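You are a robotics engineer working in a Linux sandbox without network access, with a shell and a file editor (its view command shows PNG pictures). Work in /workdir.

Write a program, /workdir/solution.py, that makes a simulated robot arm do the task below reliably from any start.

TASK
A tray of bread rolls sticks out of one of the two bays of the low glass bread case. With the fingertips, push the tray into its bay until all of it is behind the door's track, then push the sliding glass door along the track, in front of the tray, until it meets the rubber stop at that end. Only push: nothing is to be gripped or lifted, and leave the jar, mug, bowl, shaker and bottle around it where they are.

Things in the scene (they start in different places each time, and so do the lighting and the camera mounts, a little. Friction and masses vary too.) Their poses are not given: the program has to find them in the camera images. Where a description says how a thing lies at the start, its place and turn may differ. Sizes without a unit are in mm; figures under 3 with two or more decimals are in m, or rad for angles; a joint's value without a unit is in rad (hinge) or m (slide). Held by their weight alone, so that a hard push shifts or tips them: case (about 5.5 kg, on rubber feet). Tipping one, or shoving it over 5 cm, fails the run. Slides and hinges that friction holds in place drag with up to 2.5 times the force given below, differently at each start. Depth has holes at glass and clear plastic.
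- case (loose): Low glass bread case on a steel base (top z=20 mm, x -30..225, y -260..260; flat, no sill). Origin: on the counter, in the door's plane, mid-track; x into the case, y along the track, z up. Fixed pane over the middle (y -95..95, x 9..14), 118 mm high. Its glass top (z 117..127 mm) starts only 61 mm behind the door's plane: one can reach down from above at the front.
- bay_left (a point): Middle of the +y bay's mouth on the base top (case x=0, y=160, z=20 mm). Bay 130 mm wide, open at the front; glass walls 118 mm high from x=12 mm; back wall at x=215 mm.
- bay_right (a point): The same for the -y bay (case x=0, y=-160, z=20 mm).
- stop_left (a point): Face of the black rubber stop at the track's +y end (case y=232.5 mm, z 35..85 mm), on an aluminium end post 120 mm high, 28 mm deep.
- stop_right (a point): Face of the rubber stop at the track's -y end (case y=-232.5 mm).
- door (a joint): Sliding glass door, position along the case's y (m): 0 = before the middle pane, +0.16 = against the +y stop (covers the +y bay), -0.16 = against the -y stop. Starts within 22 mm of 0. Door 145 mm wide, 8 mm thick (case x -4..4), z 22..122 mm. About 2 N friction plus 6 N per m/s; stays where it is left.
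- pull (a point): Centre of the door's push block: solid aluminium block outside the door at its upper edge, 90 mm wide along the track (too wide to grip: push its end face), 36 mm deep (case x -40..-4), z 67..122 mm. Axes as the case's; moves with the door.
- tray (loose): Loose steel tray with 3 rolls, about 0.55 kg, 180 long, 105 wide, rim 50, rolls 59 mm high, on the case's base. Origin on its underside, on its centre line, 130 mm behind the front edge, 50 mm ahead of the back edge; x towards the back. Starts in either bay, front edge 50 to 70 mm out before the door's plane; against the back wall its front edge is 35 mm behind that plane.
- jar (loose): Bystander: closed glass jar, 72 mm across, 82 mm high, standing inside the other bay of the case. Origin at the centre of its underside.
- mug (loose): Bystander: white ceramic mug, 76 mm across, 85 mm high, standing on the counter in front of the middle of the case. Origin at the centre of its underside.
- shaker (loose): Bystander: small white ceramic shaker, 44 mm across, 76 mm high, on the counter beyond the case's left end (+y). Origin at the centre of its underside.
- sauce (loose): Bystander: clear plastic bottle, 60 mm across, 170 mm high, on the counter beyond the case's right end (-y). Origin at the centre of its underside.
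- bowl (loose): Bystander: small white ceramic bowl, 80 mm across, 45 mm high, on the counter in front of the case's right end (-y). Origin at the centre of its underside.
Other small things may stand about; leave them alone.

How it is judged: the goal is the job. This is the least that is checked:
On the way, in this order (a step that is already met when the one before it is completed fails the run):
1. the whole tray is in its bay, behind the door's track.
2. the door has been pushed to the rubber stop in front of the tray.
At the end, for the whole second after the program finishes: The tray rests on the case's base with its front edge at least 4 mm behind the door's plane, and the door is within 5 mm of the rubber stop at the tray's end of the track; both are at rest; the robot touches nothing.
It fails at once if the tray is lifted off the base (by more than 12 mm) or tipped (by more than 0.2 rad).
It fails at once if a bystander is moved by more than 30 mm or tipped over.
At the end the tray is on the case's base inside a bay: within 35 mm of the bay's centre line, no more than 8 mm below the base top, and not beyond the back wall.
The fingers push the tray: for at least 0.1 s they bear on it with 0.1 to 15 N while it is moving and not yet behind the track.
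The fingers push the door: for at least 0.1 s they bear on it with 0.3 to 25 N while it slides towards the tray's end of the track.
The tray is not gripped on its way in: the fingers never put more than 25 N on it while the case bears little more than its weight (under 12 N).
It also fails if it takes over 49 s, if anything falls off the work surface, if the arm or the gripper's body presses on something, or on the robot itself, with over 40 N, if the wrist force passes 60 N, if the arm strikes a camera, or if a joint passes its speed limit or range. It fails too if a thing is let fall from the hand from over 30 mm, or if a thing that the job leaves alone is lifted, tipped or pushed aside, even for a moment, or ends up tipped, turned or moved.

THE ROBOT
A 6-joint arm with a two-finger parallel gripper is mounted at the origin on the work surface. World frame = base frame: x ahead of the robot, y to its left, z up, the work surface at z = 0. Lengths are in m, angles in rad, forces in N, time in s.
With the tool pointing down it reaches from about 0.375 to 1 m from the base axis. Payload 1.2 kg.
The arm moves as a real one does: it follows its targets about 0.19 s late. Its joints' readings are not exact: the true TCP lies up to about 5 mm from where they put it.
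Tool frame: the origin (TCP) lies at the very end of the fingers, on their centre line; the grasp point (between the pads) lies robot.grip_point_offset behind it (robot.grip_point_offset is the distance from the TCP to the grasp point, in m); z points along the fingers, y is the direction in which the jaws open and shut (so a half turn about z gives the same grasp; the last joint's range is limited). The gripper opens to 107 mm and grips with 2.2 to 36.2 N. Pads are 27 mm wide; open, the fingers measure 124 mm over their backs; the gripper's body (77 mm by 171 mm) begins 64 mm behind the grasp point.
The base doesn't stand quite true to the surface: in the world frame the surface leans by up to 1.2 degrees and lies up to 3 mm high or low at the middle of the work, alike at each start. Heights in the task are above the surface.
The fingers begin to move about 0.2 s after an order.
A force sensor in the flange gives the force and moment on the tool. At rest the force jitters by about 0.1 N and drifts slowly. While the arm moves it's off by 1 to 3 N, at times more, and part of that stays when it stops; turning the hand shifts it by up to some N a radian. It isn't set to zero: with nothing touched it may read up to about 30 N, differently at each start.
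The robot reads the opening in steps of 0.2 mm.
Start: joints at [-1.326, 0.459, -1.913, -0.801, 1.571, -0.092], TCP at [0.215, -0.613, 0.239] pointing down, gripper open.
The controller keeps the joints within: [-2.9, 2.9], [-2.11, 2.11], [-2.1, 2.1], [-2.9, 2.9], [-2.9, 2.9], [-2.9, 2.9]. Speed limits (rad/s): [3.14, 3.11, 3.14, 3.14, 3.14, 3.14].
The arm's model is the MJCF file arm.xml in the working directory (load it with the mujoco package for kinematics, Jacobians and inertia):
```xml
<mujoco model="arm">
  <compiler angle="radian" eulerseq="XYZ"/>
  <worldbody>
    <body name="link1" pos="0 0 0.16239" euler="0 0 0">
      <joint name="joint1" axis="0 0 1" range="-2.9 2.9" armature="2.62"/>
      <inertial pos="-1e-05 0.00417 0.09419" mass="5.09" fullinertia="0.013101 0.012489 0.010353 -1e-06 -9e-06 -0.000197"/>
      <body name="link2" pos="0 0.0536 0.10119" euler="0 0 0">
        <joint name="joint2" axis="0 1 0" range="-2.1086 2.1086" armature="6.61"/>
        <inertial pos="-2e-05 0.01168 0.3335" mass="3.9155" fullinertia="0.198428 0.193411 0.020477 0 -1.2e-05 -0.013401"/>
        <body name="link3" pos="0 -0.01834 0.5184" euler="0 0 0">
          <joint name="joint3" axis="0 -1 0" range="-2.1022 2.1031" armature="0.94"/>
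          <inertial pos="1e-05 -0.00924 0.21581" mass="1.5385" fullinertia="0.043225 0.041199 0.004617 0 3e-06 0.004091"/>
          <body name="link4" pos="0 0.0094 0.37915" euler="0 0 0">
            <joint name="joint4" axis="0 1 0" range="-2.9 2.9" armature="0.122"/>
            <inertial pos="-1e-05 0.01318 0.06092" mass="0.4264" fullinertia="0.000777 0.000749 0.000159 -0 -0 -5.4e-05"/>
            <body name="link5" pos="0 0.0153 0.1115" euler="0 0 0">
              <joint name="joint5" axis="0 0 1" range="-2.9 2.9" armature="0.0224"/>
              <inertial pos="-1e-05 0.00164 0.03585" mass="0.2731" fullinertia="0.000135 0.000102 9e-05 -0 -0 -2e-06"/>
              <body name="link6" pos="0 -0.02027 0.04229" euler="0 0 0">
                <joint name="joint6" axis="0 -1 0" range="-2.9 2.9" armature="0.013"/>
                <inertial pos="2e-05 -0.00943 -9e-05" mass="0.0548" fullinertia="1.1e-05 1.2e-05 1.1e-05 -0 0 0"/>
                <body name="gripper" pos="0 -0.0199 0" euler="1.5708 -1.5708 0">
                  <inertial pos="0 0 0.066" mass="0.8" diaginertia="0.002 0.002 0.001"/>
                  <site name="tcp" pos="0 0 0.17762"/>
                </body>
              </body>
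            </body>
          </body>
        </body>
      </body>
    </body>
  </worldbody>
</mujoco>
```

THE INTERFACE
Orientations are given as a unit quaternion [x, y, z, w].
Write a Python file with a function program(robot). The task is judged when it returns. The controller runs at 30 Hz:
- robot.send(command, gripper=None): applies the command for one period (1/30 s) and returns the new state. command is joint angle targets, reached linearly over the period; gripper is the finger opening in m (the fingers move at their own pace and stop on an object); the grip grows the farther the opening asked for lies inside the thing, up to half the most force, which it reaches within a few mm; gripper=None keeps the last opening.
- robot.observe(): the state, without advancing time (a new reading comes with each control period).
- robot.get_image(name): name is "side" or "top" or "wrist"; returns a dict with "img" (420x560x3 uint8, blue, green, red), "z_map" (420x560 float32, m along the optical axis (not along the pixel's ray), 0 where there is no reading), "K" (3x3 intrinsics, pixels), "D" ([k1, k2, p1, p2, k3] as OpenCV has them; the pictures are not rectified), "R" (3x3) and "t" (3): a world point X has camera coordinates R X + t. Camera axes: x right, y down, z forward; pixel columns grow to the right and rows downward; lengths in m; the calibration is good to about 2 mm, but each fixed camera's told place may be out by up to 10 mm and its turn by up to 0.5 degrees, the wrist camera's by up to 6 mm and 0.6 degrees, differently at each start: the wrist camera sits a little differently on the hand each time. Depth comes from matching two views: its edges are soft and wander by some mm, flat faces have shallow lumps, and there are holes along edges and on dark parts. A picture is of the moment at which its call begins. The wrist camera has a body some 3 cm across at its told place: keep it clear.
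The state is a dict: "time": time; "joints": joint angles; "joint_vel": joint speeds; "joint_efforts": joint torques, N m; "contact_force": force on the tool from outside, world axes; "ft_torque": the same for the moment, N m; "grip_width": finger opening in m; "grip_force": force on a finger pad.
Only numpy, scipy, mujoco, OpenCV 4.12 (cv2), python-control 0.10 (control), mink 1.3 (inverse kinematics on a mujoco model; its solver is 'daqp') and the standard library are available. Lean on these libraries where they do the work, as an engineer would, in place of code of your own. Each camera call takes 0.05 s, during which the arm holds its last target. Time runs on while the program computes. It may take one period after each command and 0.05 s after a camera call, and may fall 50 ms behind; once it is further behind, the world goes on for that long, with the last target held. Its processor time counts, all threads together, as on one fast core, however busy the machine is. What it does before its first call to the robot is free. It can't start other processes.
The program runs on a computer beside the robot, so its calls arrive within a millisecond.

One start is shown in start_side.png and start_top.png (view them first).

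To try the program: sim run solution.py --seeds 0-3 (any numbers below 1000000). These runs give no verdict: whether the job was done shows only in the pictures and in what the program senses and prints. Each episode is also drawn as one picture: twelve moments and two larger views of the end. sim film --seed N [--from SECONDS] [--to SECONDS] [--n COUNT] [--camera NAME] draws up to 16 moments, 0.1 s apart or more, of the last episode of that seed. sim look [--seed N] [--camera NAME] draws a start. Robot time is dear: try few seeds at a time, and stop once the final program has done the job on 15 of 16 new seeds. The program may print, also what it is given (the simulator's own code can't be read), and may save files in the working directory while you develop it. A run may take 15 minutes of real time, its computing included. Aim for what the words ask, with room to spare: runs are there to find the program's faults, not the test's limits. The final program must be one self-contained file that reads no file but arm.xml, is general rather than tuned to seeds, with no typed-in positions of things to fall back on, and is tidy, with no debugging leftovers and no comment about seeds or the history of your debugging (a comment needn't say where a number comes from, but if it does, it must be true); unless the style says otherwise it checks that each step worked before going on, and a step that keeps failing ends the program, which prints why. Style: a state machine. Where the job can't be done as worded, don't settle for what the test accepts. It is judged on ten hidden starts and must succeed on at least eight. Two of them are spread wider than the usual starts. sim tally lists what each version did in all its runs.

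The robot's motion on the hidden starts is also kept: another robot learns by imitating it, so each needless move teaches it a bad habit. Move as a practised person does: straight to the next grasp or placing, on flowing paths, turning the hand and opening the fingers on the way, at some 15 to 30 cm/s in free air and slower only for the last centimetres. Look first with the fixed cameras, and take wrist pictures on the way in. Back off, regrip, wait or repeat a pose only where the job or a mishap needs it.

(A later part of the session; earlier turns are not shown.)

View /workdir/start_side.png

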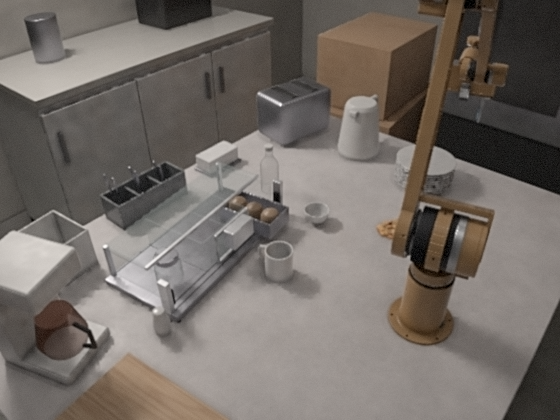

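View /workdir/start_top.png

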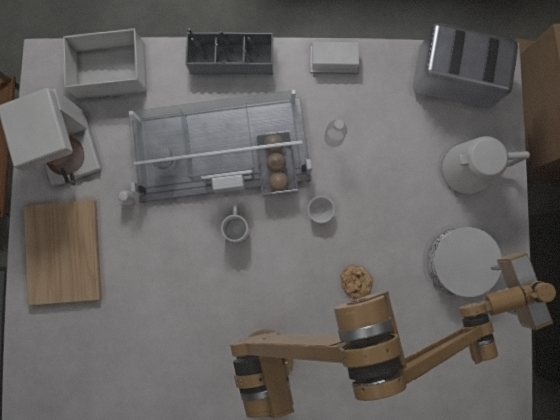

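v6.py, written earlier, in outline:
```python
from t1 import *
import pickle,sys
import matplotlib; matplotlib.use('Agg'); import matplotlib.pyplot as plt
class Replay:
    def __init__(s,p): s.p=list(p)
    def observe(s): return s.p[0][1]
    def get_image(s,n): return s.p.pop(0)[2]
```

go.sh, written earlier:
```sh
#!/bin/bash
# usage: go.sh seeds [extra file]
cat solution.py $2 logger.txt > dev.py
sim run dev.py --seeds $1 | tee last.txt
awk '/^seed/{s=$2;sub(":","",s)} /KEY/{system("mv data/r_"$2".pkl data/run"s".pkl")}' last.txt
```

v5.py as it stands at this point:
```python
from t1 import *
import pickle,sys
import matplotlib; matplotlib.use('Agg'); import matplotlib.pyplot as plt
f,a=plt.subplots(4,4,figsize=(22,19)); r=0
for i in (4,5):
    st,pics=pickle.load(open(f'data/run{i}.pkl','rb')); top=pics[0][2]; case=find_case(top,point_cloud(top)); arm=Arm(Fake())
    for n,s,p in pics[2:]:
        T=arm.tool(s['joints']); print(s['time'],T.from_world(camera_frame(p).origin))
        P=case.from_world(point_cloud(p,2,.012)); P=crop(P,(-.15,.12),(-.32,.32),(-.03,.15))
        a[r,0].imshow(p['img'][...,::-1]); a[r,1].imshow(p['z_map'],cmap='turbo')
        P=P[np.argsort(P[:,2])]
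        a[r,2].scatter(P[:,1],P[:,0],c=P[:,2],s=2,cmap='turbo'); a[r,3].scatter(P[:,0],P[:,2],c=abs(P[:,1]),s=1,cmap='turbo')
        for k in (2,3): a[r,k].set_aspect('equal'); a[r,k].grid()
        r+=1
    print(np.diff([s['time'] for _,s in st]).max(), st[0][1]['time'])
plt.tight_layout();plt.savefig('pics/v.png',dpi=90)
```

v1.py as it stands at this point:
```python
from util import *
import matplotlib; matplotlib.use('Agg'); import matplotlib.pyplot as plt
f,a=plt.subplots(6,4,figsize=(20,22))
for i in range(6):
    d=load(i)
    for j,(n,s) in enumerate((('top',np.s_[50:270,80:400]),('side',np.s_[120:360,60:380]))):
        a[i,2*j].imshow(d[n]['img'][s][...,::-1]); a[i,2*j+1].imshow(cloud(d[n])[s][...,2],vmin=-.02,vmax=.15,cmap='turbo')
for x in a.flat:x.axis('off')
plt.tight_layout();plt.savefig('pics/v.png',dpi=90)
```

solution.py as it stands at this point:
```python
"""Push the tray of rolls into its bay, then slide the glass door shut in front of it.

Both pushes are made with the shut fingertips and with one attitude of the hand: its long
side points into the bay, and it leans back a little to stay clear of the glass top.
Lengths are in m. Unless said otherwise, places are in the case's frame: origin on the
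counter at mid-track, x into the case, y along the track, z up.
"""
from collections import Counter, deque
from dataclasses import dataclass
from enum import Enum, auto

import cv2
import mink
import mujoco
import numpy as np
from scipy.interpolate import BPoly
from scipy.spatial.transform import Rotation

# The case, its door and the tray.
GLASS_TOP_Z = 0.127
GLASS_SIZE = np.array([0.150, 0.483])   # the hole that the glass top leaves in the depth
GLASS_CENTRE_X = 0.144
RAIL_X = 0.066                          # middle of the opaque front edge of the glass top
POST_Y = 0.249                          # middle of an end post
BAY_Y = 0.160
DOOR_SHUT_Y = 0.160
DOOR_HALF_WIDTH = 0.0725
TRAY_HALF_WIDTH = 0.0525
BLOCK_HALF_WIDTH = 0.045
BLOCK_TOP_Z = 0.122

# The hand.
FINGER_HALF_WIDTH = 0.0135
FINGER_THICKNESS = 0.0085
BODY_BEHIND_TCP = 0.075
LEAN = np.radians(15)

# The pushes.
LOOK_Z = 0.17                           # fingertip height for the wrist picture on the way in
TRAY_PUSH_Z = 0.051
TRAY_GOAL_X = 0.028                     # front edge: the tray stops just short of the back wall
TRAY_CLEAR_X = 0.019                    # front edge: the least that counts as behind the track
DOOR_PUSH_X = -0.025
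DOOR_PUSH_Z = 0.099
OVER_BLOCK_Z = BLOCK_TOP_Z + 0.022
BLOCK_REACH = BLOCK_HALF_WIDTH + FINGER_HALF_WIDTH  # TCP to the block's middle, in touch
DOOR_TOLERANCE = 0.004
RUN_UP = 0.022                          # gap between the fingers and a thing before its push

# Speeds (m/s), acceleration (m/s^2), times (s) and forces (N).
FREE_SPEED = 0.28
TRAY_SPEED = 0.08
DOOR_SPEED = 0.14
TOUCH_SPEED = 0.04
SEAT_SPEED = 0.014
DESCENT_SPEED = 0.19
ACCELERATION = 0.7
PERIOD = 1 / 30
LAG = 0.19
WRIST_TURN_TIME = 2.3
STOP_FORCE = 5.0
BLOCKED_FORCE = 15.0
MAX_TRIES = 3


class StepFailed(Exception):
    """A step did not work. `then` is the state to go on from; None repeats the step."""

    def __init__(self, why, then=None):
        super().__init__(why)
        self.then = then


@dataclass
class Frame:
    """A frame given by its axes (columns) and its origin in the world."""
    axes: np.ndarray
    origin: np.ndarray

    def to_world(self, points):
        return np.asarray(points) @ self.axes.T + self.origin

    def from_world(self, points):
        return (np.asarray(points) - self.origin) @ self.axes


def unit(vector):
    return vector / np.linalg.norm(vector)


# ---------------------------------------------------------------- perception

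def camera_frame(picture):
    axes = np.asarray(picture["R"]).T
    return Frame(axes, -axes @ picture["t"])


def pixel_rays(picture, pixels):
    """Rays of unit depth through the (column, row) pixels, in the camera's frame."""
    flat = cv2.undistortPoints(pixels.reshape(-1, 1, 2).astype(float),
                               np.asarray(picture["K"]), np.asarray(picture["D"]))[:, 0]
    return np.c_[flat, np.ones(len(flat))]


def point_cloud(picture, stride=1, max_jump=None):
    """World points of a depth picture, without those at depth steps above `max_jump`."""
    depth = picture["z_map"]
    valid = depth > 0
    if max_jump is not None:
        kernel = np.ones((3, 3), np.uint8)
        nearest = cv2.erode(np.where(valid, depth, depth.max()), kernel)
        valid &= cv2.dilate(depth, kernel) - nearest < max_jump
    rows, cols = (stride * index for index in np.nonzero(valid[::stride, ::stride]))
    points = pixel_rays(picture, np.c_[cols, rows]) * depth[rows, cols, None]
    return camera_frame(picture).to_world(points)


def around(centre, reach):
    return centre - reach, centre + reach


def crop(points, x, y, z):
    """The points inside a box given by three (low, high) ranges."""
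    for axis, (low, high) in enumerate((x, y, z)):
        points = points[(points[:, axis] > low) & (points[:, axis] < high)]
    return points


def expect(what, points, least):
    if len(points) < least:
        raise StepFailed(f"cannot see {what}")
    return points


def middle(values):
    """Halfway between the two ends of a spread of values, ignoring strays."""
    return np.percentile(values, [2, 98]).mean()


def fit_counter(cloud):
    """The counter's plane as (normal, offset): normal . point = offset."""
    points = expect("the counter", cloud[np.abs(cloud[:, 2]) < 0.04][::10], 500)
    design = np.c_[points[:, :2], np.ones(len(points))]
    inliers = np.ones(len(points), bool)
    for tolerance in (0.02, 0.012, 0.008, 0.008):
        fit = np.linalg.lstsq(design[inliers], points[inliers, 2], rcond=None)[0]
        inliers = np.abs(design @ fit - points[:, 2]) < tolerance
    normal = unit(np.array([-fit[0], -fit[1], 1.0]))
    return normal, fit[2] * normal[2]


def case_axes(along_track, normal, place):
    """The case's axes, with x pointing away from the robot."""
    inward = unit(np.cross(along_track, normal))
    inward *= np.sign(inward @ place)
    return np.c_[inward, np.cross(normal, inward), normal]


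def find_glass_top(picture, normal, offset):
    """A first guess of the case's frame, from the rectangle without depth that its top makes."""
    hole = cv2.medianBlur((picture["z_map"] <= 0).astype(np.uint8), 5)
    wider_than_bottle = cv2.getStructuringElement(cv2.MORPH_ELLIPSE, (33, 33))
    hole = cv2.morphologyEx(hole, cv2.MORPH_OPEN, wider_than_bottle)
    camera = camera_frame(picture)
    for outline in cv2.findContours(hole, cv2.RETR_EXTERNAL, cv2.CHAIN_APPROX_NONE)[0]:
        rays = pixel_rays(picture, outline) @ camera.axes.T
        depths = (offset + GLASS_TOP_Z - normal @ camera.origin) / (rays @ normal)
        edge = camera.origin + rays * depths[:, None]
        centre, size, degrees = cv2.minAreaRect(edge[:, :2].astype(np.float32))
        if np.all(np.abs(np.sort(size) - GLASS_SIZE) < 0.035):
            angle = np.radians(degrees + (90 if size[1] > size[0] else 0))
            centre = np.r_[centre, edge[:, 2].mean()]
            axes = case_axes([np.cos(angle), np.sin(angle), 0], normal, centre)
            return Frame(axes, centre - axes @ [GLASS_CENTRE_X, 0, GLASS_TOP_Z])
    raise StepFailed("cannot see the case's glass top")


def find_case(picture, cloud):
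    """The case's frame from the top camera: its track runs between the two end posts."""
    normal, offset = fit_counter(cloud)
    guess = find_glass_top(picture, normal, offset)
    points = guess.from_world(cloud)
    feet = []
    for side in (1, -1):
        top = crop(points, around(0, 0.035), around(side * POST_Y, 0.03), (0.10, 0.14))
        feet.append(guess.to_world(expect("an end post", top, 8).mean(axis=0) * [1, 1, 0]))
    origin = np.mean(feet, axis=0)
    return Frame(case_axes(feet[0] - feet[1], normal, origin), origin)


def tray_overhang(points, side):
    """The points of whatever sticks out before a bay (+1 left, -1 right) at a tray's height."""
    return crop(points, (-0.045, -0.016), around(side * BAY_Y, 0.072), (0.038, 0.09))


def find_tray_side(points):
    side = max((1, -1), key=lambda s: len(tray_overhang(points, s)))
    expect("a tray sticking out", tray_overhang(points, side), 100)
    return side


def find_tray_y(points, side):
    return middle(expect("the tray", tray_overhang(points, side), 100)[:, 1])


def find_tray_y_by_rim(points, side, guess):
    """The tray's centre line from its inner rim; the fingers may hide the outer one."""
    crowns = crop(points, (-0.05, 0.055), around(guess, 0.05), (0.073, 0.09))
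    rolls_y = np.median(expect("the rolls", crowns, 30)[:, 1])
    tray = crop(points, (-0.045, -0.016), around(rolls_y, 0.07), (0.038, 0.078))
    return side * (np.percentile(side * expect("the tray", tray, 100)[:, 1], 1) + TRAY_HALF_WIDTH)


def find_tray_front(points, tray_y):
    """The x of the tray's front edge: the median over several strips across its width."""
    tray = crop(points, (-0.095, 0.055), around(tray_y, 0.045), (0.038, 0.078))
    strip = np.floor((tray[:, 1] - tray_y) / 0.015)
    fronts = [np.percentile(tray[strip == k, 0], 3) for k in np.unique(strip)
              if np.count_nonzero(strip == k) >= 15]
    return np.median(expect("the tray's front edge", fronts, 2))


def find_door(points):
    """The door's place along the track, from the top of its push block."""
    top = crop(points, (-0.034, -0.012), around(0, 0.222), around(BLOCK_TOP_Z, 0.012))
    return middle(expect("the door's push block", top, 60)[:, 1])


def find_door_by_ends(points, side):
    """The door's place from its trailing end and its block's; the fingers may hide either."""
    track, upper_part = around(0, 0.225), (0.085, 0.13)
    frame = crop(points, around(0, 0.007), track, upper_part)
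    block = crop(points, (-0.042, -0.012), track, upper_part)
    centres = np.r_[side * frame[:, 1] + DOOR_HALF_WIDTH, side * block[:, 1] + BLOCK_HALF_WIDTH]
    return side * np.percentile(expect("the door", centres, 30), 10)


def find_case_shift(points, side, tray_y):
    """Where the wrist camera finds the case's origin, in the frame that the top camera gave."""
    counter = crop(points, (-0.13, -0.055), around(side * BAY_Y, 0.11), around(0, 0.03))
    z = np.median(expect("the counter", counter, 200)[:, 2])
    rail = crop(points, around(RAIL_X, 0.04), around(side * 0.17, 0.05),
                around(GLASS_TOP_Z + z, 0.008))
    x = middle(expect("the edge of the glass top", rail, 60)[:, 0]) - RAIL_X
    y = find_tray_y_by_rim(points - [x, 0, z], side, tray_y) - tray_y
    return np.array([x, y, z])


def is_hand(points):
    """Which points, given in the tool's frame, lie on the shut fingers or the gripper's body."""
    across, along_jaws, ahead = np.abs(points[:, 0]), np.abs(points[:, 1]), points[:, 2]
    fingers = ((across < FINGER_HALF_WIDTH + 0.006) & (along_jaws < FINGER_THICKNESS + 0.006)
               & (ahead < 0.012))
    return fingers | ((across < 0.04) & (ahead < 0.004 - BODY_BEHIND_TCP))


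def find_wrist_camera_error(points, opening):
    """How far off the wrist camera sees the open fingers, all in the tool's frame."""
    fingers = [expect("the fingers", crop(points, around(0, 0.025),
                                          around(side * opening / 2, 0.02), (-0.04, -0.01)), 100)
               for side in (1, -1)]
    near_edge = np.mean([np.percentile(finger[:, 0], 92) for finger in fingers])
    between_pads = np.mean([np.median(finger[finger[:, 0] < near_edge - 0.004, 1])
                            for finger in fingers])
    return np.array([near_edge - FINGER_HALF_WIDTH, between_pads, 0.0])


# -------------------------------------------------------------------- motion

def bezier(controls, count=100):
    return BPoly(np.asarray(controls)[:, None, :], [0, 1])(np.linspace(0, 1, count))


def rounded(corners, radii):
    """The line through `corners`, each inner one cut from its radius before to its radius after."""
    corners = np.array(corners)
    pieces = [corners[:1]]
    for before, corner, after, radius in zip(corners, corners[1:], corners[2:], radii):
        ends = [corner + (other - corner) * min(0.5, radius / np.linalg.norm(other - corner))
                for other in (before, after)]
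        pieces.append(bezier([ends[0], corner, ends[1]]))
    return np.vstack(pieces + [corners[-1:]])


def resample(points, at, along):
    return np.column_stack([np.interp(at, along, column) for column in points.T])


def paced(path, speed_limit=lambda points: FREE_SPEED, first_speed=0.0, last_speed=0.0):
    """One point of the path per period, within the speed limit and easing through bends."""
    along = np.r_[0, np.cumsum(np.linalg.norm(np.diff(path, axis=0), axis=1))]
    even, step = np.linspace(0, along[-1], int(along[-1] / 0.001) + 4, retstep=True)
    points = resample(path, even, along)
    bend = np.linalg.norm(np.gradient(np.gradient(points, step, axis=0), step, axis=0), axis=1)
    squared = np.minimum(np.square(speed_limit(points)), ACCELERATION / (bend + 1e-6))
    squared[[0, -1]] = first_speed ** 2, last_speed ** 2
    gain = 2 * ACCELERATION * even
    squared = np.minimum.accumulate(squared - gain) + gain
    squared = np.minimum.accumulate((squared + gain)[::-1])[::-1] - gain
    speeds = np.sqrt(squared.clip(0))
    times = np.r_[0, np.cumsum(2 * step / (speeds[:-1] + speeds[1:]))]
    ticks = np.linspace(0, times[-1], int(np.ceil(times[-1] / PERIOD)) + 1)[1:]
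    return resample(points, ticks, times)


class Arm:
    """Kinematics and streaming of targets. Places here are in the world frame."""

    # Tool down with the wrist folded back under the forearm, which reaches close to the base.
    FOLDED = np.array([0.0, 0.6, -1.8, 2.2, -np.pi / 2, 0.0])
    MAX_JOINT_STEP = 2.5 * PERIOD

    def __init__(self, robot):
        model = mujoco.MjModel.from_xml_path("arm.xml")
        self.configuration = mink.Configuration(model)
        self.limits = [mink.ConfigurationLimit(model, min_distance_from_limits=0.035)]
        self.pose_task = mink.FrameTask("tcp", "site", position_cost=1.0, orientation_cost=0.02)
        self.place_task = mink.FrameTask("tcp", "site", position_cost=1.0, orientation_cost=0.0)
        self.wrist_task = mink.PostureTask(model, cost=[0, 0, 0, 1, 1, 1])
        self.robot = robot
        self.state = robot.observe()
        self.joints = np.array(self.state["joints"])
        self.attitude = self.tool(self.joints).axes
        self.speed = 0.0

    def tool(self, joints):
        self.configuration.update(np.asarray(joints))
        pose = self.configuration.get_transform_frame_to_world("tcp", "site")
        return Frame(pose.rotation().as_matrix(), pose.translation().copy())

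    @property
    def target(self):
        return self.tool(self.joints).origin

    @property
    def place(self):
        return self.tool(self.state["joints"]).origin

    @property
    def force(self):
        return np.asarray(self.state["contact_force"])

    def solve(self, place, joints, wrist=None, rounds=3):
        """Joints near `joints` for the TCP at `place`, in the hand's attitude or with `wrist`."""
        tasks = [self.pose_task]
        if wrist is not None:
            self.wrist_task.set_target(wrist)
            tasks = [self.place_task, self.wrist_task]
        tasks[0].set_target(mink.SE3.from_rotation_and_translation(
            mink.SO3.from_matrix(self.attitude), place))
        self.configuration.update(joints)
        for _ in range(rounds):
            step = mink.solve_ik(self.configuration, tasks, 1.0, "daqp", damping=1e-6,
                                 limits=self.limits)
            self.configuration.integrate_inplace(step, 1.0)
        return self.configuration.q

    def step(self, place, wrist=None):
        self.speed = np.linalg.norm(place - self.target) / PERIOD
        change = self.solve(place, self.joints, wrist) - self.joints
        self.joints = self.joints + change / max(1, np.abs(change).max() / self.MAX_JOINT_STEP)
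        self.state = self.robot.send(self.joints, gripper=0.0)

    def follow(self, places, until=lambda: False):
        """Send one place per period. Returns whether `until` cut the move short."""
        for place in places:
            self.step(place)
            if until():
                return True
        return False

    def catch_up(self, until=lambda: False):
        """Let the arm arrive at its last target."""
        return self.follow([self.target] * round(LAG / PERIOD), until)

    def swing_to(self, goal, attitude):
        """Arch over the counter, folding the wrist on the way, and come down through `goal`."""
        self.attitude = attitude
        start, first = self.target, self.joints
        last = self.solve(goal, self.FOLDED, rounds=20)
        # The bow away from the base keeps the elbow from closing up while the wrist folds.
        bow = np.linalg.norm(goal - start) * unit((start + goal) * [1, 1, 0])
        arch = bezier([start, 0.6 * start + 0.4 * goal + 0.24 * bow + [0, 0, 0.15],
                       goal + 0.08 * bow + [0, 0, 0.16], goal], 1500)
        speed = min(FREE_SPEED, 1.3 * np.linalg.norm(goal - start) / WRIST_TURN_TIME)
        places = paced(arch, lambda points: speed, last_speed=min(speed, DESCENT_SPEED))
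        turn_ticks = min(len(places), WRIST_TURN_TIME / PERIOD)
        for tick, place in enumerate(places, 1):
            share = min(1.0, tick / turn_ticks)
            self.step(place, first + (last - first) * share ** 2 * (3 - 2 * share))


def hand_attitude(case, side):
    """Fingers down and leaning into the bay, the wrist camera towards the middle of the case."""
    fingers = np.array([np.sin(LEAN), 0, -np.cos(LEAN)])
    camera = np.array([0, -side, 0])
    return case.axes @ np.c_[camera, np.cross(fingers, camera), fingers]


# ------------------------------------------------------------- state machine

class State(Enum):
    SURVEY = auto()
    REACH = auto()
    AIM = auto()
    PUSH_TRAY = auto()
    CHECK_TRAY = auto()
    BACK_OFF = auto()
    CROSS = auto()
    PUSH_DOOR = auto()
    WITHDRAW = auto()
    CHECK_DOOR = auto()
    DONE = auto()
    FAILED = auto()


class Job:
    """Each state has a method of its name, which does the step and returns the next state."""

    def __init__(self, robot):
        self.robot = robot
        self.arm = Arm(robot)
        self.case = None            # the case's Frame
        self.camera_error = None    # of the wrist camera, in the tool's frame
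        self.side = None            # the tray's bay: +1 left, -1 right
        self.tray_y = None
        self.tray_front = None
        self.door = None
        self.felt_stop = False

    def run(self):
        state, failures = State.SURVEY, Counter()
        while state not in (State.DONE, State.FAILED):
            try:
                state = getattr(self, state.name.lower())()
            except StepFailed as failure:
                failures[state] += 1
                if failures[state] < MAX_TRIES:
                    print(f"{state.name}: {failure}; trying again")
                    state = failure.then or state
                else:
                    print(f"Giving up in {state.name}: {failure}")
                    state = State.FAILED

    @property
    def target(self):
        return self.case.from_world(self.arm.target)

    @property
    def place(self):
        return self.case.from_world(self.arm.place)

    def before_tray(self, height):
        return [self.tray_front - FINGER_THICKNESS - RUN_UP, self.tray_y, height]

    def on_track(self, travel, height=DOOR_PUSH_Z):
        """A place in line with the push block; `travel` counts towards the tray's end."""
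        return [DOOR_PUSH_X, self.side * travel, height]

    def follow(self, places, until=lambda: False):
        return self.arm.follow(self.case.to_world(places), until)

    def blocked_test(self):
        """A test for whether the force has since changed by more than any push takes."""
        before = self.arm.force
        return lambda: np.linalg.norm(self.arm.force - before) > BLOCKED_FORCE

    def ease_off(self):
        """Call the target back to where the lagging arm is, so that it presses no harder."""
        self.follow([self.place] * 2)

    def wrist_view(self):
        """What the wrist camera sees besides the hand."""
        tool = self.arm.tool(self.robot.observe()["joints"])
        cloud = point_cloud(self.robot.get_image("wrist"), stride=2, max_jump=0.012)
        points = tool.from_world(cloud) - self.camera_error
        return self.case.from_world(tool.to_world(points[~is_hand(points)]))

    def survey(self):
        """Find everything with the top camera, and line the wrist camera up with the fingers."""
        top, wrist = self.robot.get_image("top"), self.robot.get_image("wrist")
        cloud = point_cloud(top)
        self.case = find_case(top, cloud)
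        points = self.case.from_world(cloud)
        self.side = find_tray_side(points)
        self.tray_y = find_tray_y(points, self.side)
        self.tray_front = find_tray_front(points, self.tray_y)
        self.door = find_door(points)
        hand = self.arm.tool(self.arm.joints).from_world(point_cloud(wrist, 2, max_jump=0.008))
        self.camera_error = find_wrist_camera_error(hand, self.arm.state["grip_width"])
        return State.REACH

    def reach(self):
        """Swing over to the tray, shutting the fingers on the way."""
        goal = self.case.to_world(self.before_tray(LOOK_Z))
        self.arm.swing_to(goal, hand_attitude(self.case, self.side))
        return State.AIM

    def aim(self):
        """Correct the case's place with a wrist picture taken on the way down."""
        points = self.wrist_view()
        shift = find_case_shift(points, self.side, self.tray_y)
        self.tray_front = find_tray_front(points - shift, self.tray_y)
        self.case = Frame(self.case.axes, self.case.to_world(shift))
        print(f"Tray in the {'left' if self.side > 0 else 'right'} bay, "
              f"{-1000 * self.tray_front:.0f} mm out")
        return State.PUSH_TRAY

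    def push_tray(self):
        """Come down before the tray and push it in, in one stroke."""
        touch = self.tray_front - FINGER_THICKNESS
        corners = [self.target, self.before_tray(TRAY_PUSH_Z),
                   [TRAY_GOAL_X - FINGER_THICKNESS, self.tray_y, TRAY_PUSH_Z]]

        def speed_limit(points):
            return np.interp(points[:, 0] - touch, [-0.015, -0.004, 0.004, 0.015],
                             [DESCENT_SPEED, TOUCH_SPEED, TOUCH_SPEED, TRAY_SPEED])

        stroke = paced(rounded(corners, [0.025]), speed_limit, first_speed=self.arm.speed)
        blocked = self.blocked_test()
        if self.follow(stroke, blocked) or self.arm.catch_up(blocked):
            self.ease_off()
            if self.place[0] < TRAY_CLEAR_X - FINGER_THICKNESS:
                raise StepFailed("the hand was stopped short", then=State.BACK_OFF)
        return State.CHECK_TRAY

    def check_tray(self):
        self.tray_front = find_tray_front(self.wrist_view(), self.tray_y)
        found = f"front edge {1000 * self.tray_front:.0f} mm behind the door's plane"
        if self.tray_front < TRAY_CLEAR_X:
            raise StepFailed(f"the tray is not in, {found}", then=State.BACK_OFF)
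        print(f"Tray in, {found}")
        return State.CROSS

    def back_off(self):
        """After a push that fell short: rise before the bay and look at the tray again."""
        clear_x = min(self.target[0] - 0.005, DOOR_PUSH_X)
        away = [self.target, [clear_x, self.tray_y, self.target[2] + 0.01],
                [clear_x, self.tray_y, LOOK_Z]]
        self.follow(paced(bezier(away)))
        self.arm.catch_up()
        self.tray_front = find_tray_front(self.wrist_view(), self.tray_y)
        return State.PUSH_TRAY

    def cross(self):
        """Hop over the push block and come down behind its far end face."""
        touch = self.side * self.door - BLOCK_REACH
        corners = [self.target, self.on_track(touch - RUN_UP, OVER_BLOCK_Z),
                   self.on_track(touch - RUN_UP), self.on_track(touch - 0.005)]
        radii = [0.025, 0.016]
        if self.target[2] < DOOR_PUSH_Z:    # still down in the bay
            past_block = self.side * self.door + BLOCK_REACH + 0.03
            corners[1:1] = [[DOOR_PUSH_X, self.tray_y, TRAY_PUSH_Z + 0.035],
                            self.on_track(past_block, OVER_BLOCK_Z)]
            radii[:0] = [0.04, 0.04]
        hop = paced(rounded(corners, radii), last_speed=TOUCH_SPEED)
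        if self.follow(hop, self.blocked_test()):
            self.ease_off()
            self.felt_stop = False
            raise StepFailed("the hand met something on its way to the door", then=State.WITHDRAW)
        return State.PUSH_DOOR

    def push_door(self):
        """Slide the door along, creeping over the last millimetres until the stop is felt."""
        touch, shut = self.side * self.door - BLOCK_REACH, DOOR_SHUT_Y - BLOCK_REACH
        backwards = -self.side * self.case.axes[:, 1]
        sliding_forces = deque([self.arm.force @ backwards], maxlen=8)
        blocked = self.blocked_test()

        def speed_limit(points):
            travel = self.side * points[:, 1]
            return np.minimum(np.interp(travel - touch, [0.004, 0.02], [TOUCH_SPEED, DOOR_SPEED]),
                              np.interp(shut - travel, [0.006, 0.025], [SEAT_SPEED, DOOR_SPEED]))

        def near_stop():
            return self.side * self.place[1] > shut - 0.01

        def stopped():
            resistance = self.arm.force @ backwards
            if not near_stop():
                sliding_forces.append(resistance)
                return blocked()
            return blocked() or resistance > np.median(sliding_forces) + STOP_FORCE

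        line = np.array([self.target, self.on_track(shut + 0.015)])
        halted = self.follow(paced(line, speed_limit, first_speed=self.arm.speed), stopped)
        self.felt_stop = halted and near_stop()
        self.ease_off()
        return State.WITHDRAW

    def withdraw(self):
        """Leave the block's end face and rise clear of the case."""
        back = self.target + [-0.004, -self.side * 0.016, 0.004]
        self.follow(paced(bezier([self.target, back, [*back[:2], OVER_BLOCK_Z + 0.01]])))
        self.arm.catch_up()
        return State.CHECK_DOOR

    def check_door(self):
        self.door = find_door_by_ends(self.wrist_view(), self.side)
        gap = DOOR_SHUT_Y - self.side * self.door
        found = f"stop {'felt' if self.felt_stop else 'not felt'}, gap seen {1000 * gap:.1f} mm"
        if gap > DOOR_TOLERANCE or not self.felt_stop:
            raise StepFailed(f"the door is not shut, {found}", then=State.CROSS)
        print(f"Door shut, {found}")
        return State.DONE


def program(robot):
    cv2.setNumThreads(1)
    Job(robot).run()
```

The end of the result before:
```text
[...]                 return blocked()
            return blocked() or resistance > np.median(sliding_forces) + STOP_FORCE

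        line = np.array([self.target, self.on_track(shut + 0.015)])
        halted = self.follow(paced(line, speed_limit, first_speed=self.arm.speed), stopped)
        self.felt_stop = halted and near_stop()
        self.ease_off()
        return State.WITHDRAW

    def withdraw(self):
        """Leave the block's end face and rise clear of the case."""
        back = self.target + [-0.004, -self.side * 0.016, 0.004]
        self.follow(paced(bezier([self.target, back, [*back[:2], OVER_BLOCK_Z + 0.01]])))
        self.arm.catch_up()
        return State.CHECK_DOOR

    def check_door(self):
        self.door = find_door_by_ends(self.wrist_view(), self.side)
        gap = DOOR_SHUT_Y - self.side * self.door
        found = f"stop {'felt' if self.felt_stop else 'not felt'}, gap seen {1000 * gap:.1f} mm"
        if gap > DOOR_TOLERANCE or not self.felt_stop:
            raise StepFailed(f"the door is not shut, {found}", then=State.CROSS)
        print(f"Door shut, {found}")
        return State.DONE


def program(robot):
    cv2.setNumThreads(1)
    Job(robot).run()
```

```bash
cd /workdir; sed -i 's/around(side \* 0.17, 0.05),/around(side * 0.165, 0.04),/; /^from scipy.spatial.transform import Rotation/d' solution.py
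python - <<'E'
from v6 import *
f,a=plt.subplots(2,4,figsize=(22,11))
for i in range(7):
    st,pics=pickle.load(open(f'data/run{i}.pkl','rb')); J=Job(Replay(pics)); J.survey(); P=J.wrist_view(); s0=find_case_shift(P,J.side,J.tray_y)
    err=[find_case_shift(P-s0+d,J.side,J.tray_y)-d for d in map(np.array,itertools.product((-.028,.028),(-.028,.028),(-.02,.02)))]
    P=P-s0; base=crop(P,(-.045,-.015),(-.2,.2),(.005,.015))
    print(i,s0*1000,'worst',abs(np.array(err)).max(0)*1000,'base front (-30):',np.median(base[:,0]).round(4),len(base),'tray top/wrist',round(J.tray_front,4),round(find_tray_front(P,J.tray_y),4))
    X=crop(P,(-.1,.1),around(J.side*.14,.12),(-.02,.15)); X=X[np.argsort(X[:,2])]; a.flat[i].scatter(X[:,1],X[:,0],c=X[:,2],s=4,cmap='turbo'); a.flat[i].set_aspect('equal'); a.flat[i].grid(); a.flat[i].axvline(J.tray_y,c='k')
plt.tight_layout();plt.savefig('pics/v.png',dpi=85)
E
```

View /workdir/pics/v.png

View /workdir/pics/film_15_6.png

```text
0 [-10.881  -0.514  -4.722] worst [0.077 0.007 0.453] base front (-30): -0.03 71 tray top/wrist -0.0574 -0.0589
1 [  1.001 -17.012   3.826] worst [0.09  0.014 0.302] base front (-30): -0.029 108 tray top/wrist -0.0553 -0.059
2 [-13.956  -3.311 -11.62 ] worst [0.27  0.012 0.273] base front (-30): -0.0279 90 tray top/wrist -0.0623 -0.0637
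3 [-5.608 11.073 -2.474] worst [0.47  0.006 0.419] base front (-30): -0.0282 72 tray top/wrist -0.0537 -0.0549
4 [6.875 1.496 0.321] worst [0.391 0.01  0.239] base front (-30): -0.0292 91 tray top/wrist -0.0496 -0.0517
5 [-4.225  1.102 -6.573] worst [0.121 0.011 0.257] base front (-30): -0.0296 101 tray top/wrist -0.0664 -0.0676
6 [-2.738  5.168  4.93 ] worst [0.211 0.008 0.437] base front (-30): -0.0299 64 tray top/wrist -0.0462 -0.0474
```

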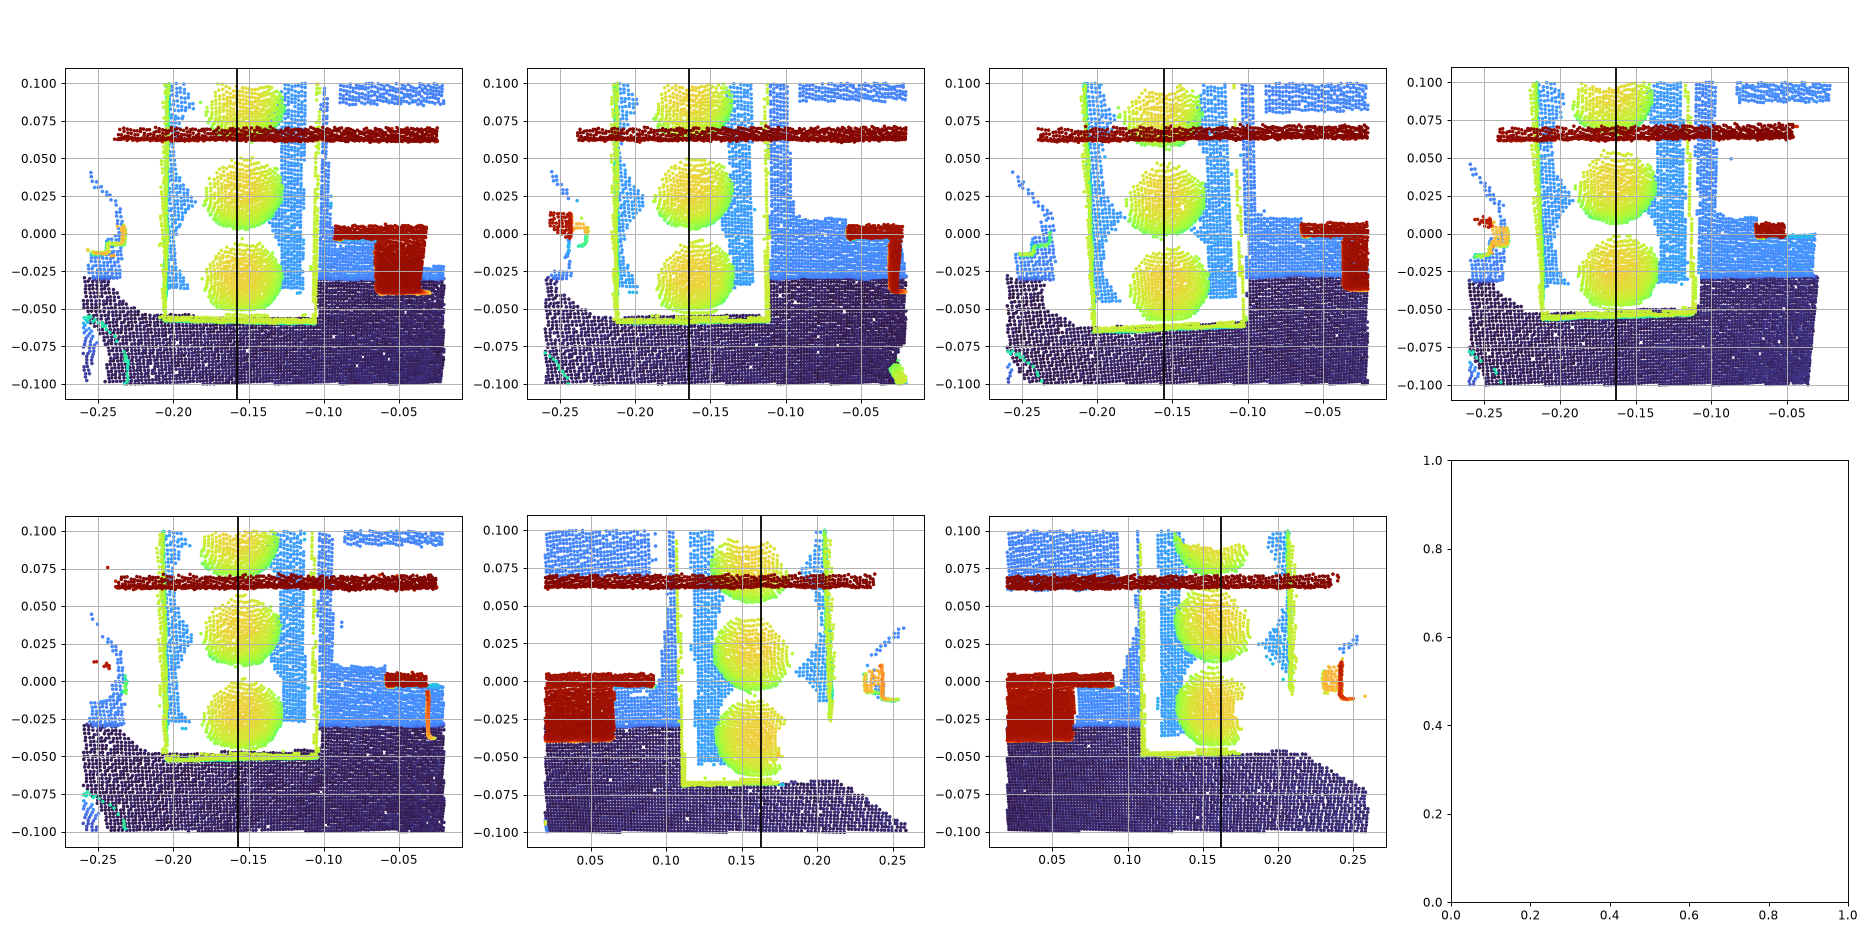

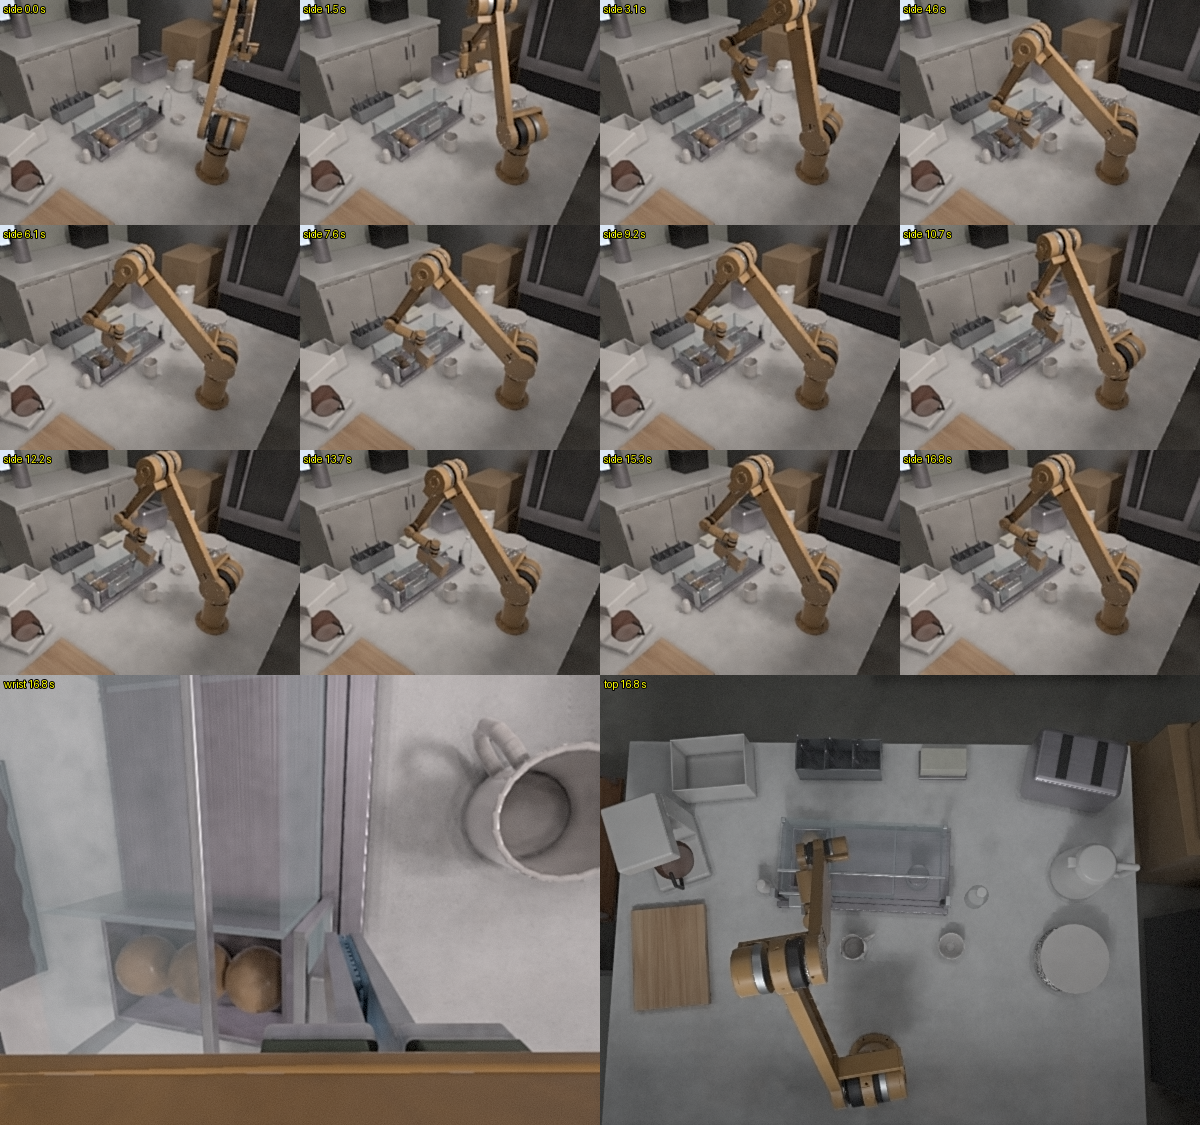

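```bash
cd /workdir; python - <<'E'
s=open('solution.py').read()
s=s.replace("tray = crop(points, (-0.045, -0.016), around(rolls_y, 0.07), (0.038, 0.078))","tray = crop(points, (-0.073, -0.016), around(rolls_y, 0.07), (0.038, 0.078))")
s=s.replace('''    return side * (np.percentile(side * expect("the tray", tray, 100)[:, 1], 1) + TRAY_HALF_WIDTH)''','''    inner_rim = np.percentile(side * expect("the tray", tray, 100)[:, 1], 0.5)
    return side * (inner_rim + TRAY_HALF_WIDTH)''')
open('solution.py','w').write(s)
E
python - <<'E'
from v6 import *
for i in range(7):
    st,pics=pickle.load(open(f'data/run{i}.pkl','rb')); J=Job(Replay(pics)); J.survey(); P=J.wrist_view(); print(find_case_shift(P,J.side,J.tray_y)*1000)
E
sim run solution.py --seeds 100-107
```

```text
[-10.881  -0.505  -4.722]
[  1.001 -16.701   3.826]
[-13.956  -2.581 -11.62 ]
[-5.608 11.088 -2.474]
[6.875 1.683 0.321]
[-4.225  1.11  -6.573]
[-2.738  5.047  4.93 ]
seed 100: ran (12.22 s)
  peaks (forces smoothed over 0.04 s; joint_speed as a share of its limit): {'wrist_N': 11.76, 'joint_speed': 0.63}
  printed:
    Tray in the left bay, 49 mm out
    Tray in, front edge 26 mm behind the door's plane
    Door shut, stop felt, gap seen 2.0 mm
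seed 101: ran (11.18 s)
  peaks (forces smoothed over 0.04 s; joint_speed as a share of its limit): {'wrist_N': 10.71, 'joint_speed': 0.68}
  printed:
    Tray in the right bay, 50 mm out
    Tray in, front edge 28 mm behind the door's plane
    Door shut, stop felt, gap seen -0.6 mm
seed 102: ran (11.58 s)
  peaks (forces smoothed over 0.04 s; joint_speed as a share of its limit): {'wrist_N': 9.94, 'joint_speed': 0.69}
  printed:
    Tray in the right bay, 49 mm out
    Tray in, front edge 28 mm behind the door's plane
    Door shut, stop felt, gap seen 0.7 mm
seed 103: ran (12.42 s)
  peaks (forces smoothed over 0.04 s; joint_speed as a share of its limit): {'wrist_N': 11.52, 'joint_speed': 0.63}
  printed:
    Tray in the left bay, 52 mm out
    Tray in, front edge 27 mm behind the door's plane
    Door shut, stop felt, gap seen -0.3 mm
seed 104: ran (12.45 s)
  peaks (forces smoothed over 0.04 s; joint_speed as a share of its limit): {'wrist_N': 11.0, 'joint_speed': 0.63}
  printed:
    Tray in the left bay, 61 mm out
    Tray in, front edge 26 mm behind the door's plane
    Door shut, stop felt, gap seen -2.2 mm
seed 105: ran (15.75 s)
  peaks (forces smoothed over 0.04 s; joint_speed as a share of its limit): {'wrist_N': 13.05, 'joint_speed': 0.67}
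  printed:
    Tray in the right bay, 57 mm out
    Tray in, front edge 29 mm behind the door's plane
    CHECK_DOOR: the door is not shut, stop felt, gap seen 9.9 mm; trying again
    CHECK_DOOR: the door is not shut, stop felt, gap seen 9.9 mm; trying again
    Giving up in CHECK_DOOR: the door is not shut, stop felt, gap seen 9.9 mm
seed 106: ran (12.62 s)
  peaks (forces smoothed over 0.04 s; joint_speed as a share of its limit): {'wrist_N': 10.64, 'joint_speed': 0.64}
  printed:
    Tray in the left bay, 49 mm out
    Tray in, front edge 26 mm behind the door's plane
    Door shut, stop felt, gap seen -2.9 mm
seed 107: ran (11.58 s)
  peaks (forces smoothed over 0.04 s; joint_speed as a share of its limit): {'wrist_N': 9.22, 'joint_speed': 0.69}
  printed:
    Tray in the right bay, 66 mm out
    Tray in, front edge 29 mm behind the door's plane
    Door shut, stop felt, gap seen -2.3 mm
seed 100 drawn, picture: /workdir/pics/film_23_100.png
seed 101 drawn, picture: /workdir/pics/film_23_101.png
seed 102 drawn, picture: /workdir/pics/film_23_102.png
seed 103 drawn, picture: /workdir/pics/film_23_103.png
seed 104 drawn, picture: /workdir/pics/film_23_104.png
seed 105 drawn, picture: /workdir/pics/film_23_105.png
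seed 106 drawn, picture: /workdir/pics/film_23_106.png
seed 107 drawn, picture: /workdir/pics/film_23_107.png
8 run
```

```bash
cd /workdir; ./go.sh 105 | head -12; python - <<'E'
from v6 import *
st,pics=pickle.load(open('data/run105.pkl','rb')); J=Job(Replay(pics)); J.survey(); T=J.case.from_world(point_cloud(pics[0][2])); P=J.wrist_view(); s0=find_case_shift(P,J.side,J.tray_y)
print(s0,J.tray_y,J.door,J.camera_error,J.case.origin,J.case.axes)
f,a=plt.subplots(2,2,figsize=(22,14))
for ax,X in ((a[0,0],T),(a[1,0],P-s0)):
    X=crop(X,(-.2,.12),(-.35,.35),(-.02,.15)); X=X[np.argsort(X[:,2])]; ax.scatter(X[:,1],X[:,0],c=X[:,2],s=8,cmap='turbo'); ax.set_aspect('equal'); ax.grid(); ax.axvline(J.tray_y,c='k')
a[0,1].imshow(pics[0][2]['img'][...,::-1]); a[1,1].imshow(pics[-1][2]['img'][...,::-1])
plt.tight_layout();plt.savefig('pics/v.png',dpi=85)
E
```

View /workdir/pics/v.png

```text
seed 105: ran (15.75 s)
  peaks (forces smoothed over 0.04 s; joint_speed as a share of its limit): {'wrist_N': 13.36, 'joint_speed': 0.67}
  printed:
    Tray in the right bay, 57 mm out
    Tray in, front edge 29 mm behind the door's plane
    CHECK_DOOR: the door is not shut, stop felt, gap seen 10.1 mm; trying again
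    CHECK_DOOR: the door is not shut, stop felt, gap seen 10.0 mm; trying again
    Giving up in CHECK_DOOR: the door is not shut, stop felt, gap seen 10.0 mm
    KEY 82712152
seed 105 drawn, picture: /workdir/pics/film_24_105.png
1 run
[-0.019 -0.025  0.001] -0.1529006261758802 -0.014313995996165582 [0.001 0.004 0.   ] [0.479 0.109 0.003] [[ 1.     0.005 -0.003]
 [-0.005  1.    -0.021]
 [ 0.003  0.021  1.   ]]
```

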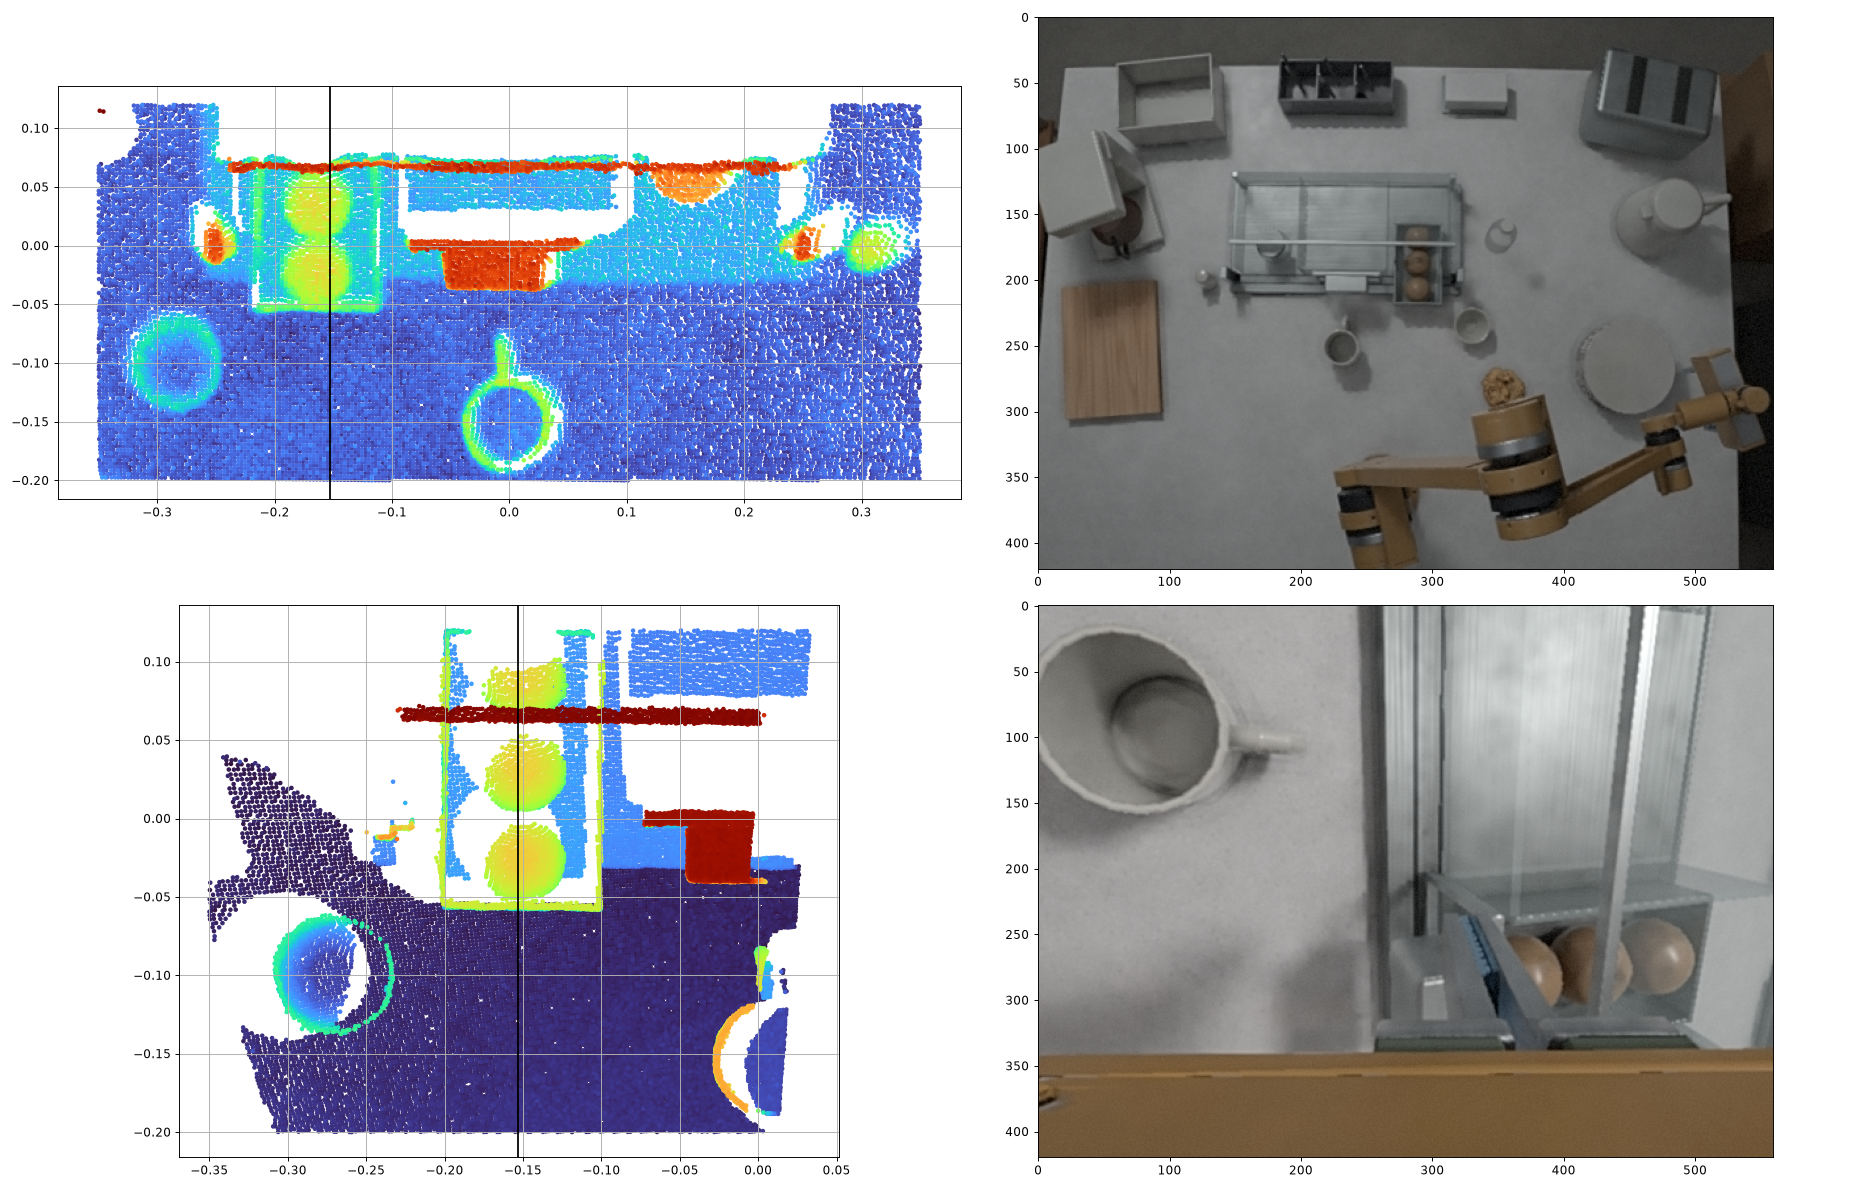

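```bash
cd /workdir; python - <<'E'
from v6 import *
for i in [*range(7),105]:
    st,pics=pickle.load(open(f'data/run{i}.pkl','rb')); J=Job(Replay(pics)); J.survey(); s=J.side; T=J.case.from_world(point_cloud(pics[0][2])); P=J.wrist_view(); s0=find_case_shift(P,s,J.tray_y)*[1,0,1]
    P=P-s0; J.robot.p=J.robot.p[-1:]; truth=find_door_by_ends(J.wrist_view()-s0,s)-s*.16
    rail=crop(P,around(RAIL_X,.008),around(s*.22,.06),around(.127,.008)); e=np.percentile(s*rail[:,1],99)
    ry=np.median(crop(T,(-.045,.055),around(s*.16,.042),(.06,.09))[:,1])
    dr=find_door_by_ends(crop(P,(-1,1),(-.15,.15),(-1,1)),-s)
    print(i,s,'truth %.1f | rail end at %.1f (%d) | door err %.1f | rolls err %.1f | old %.1f'%(truth*1e3,(e-s*truth)*1e3,len(rail),(dr-J.door-truth)*1e3,(find_tray_y_by_rim(P,s,ry)-ry-truth)*1e3,(find_tray_y_by_rim(P,s,ry)-J.tray_y-truth)*1e3))
E
```

```text
0 -1 truth -0.4 | rail end at 236.7 (212) | door err 2.2 | rolls err -3.0 | old -0.1
1 -1 truth -16.4 | rail end at 237.7 (312) | door err 1.7 | rolls err -3.1 | old -0.3
2 -1 truth -2.7 | rail end at 238.3 (233) | door err 2.8 | rolls err -1.2 | old 0.1
3 -1 truth 9.4 | rail end at 238.5 (214) | door err 0.1 | rolls err 1.4 | old 1.7
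4 -1 truth 3.3 | rail end at 238.7 (246) | door err -2.3 | rolls err -3.0 | old -1.7
5 1 truth 2.2 | rail end at 236.0 (206) | door err -11.3 | rolls err 3.0 | old -1.1
6 1 truth 5.1 | rail end at 238.6 (235) | door err -9.2 | rolls err 4.8 | old -0.1
105 -1 truth -15.4 | rail end at 235.5 (276) | door err 7.8 | rolls err 0.7 | old -10.0
```

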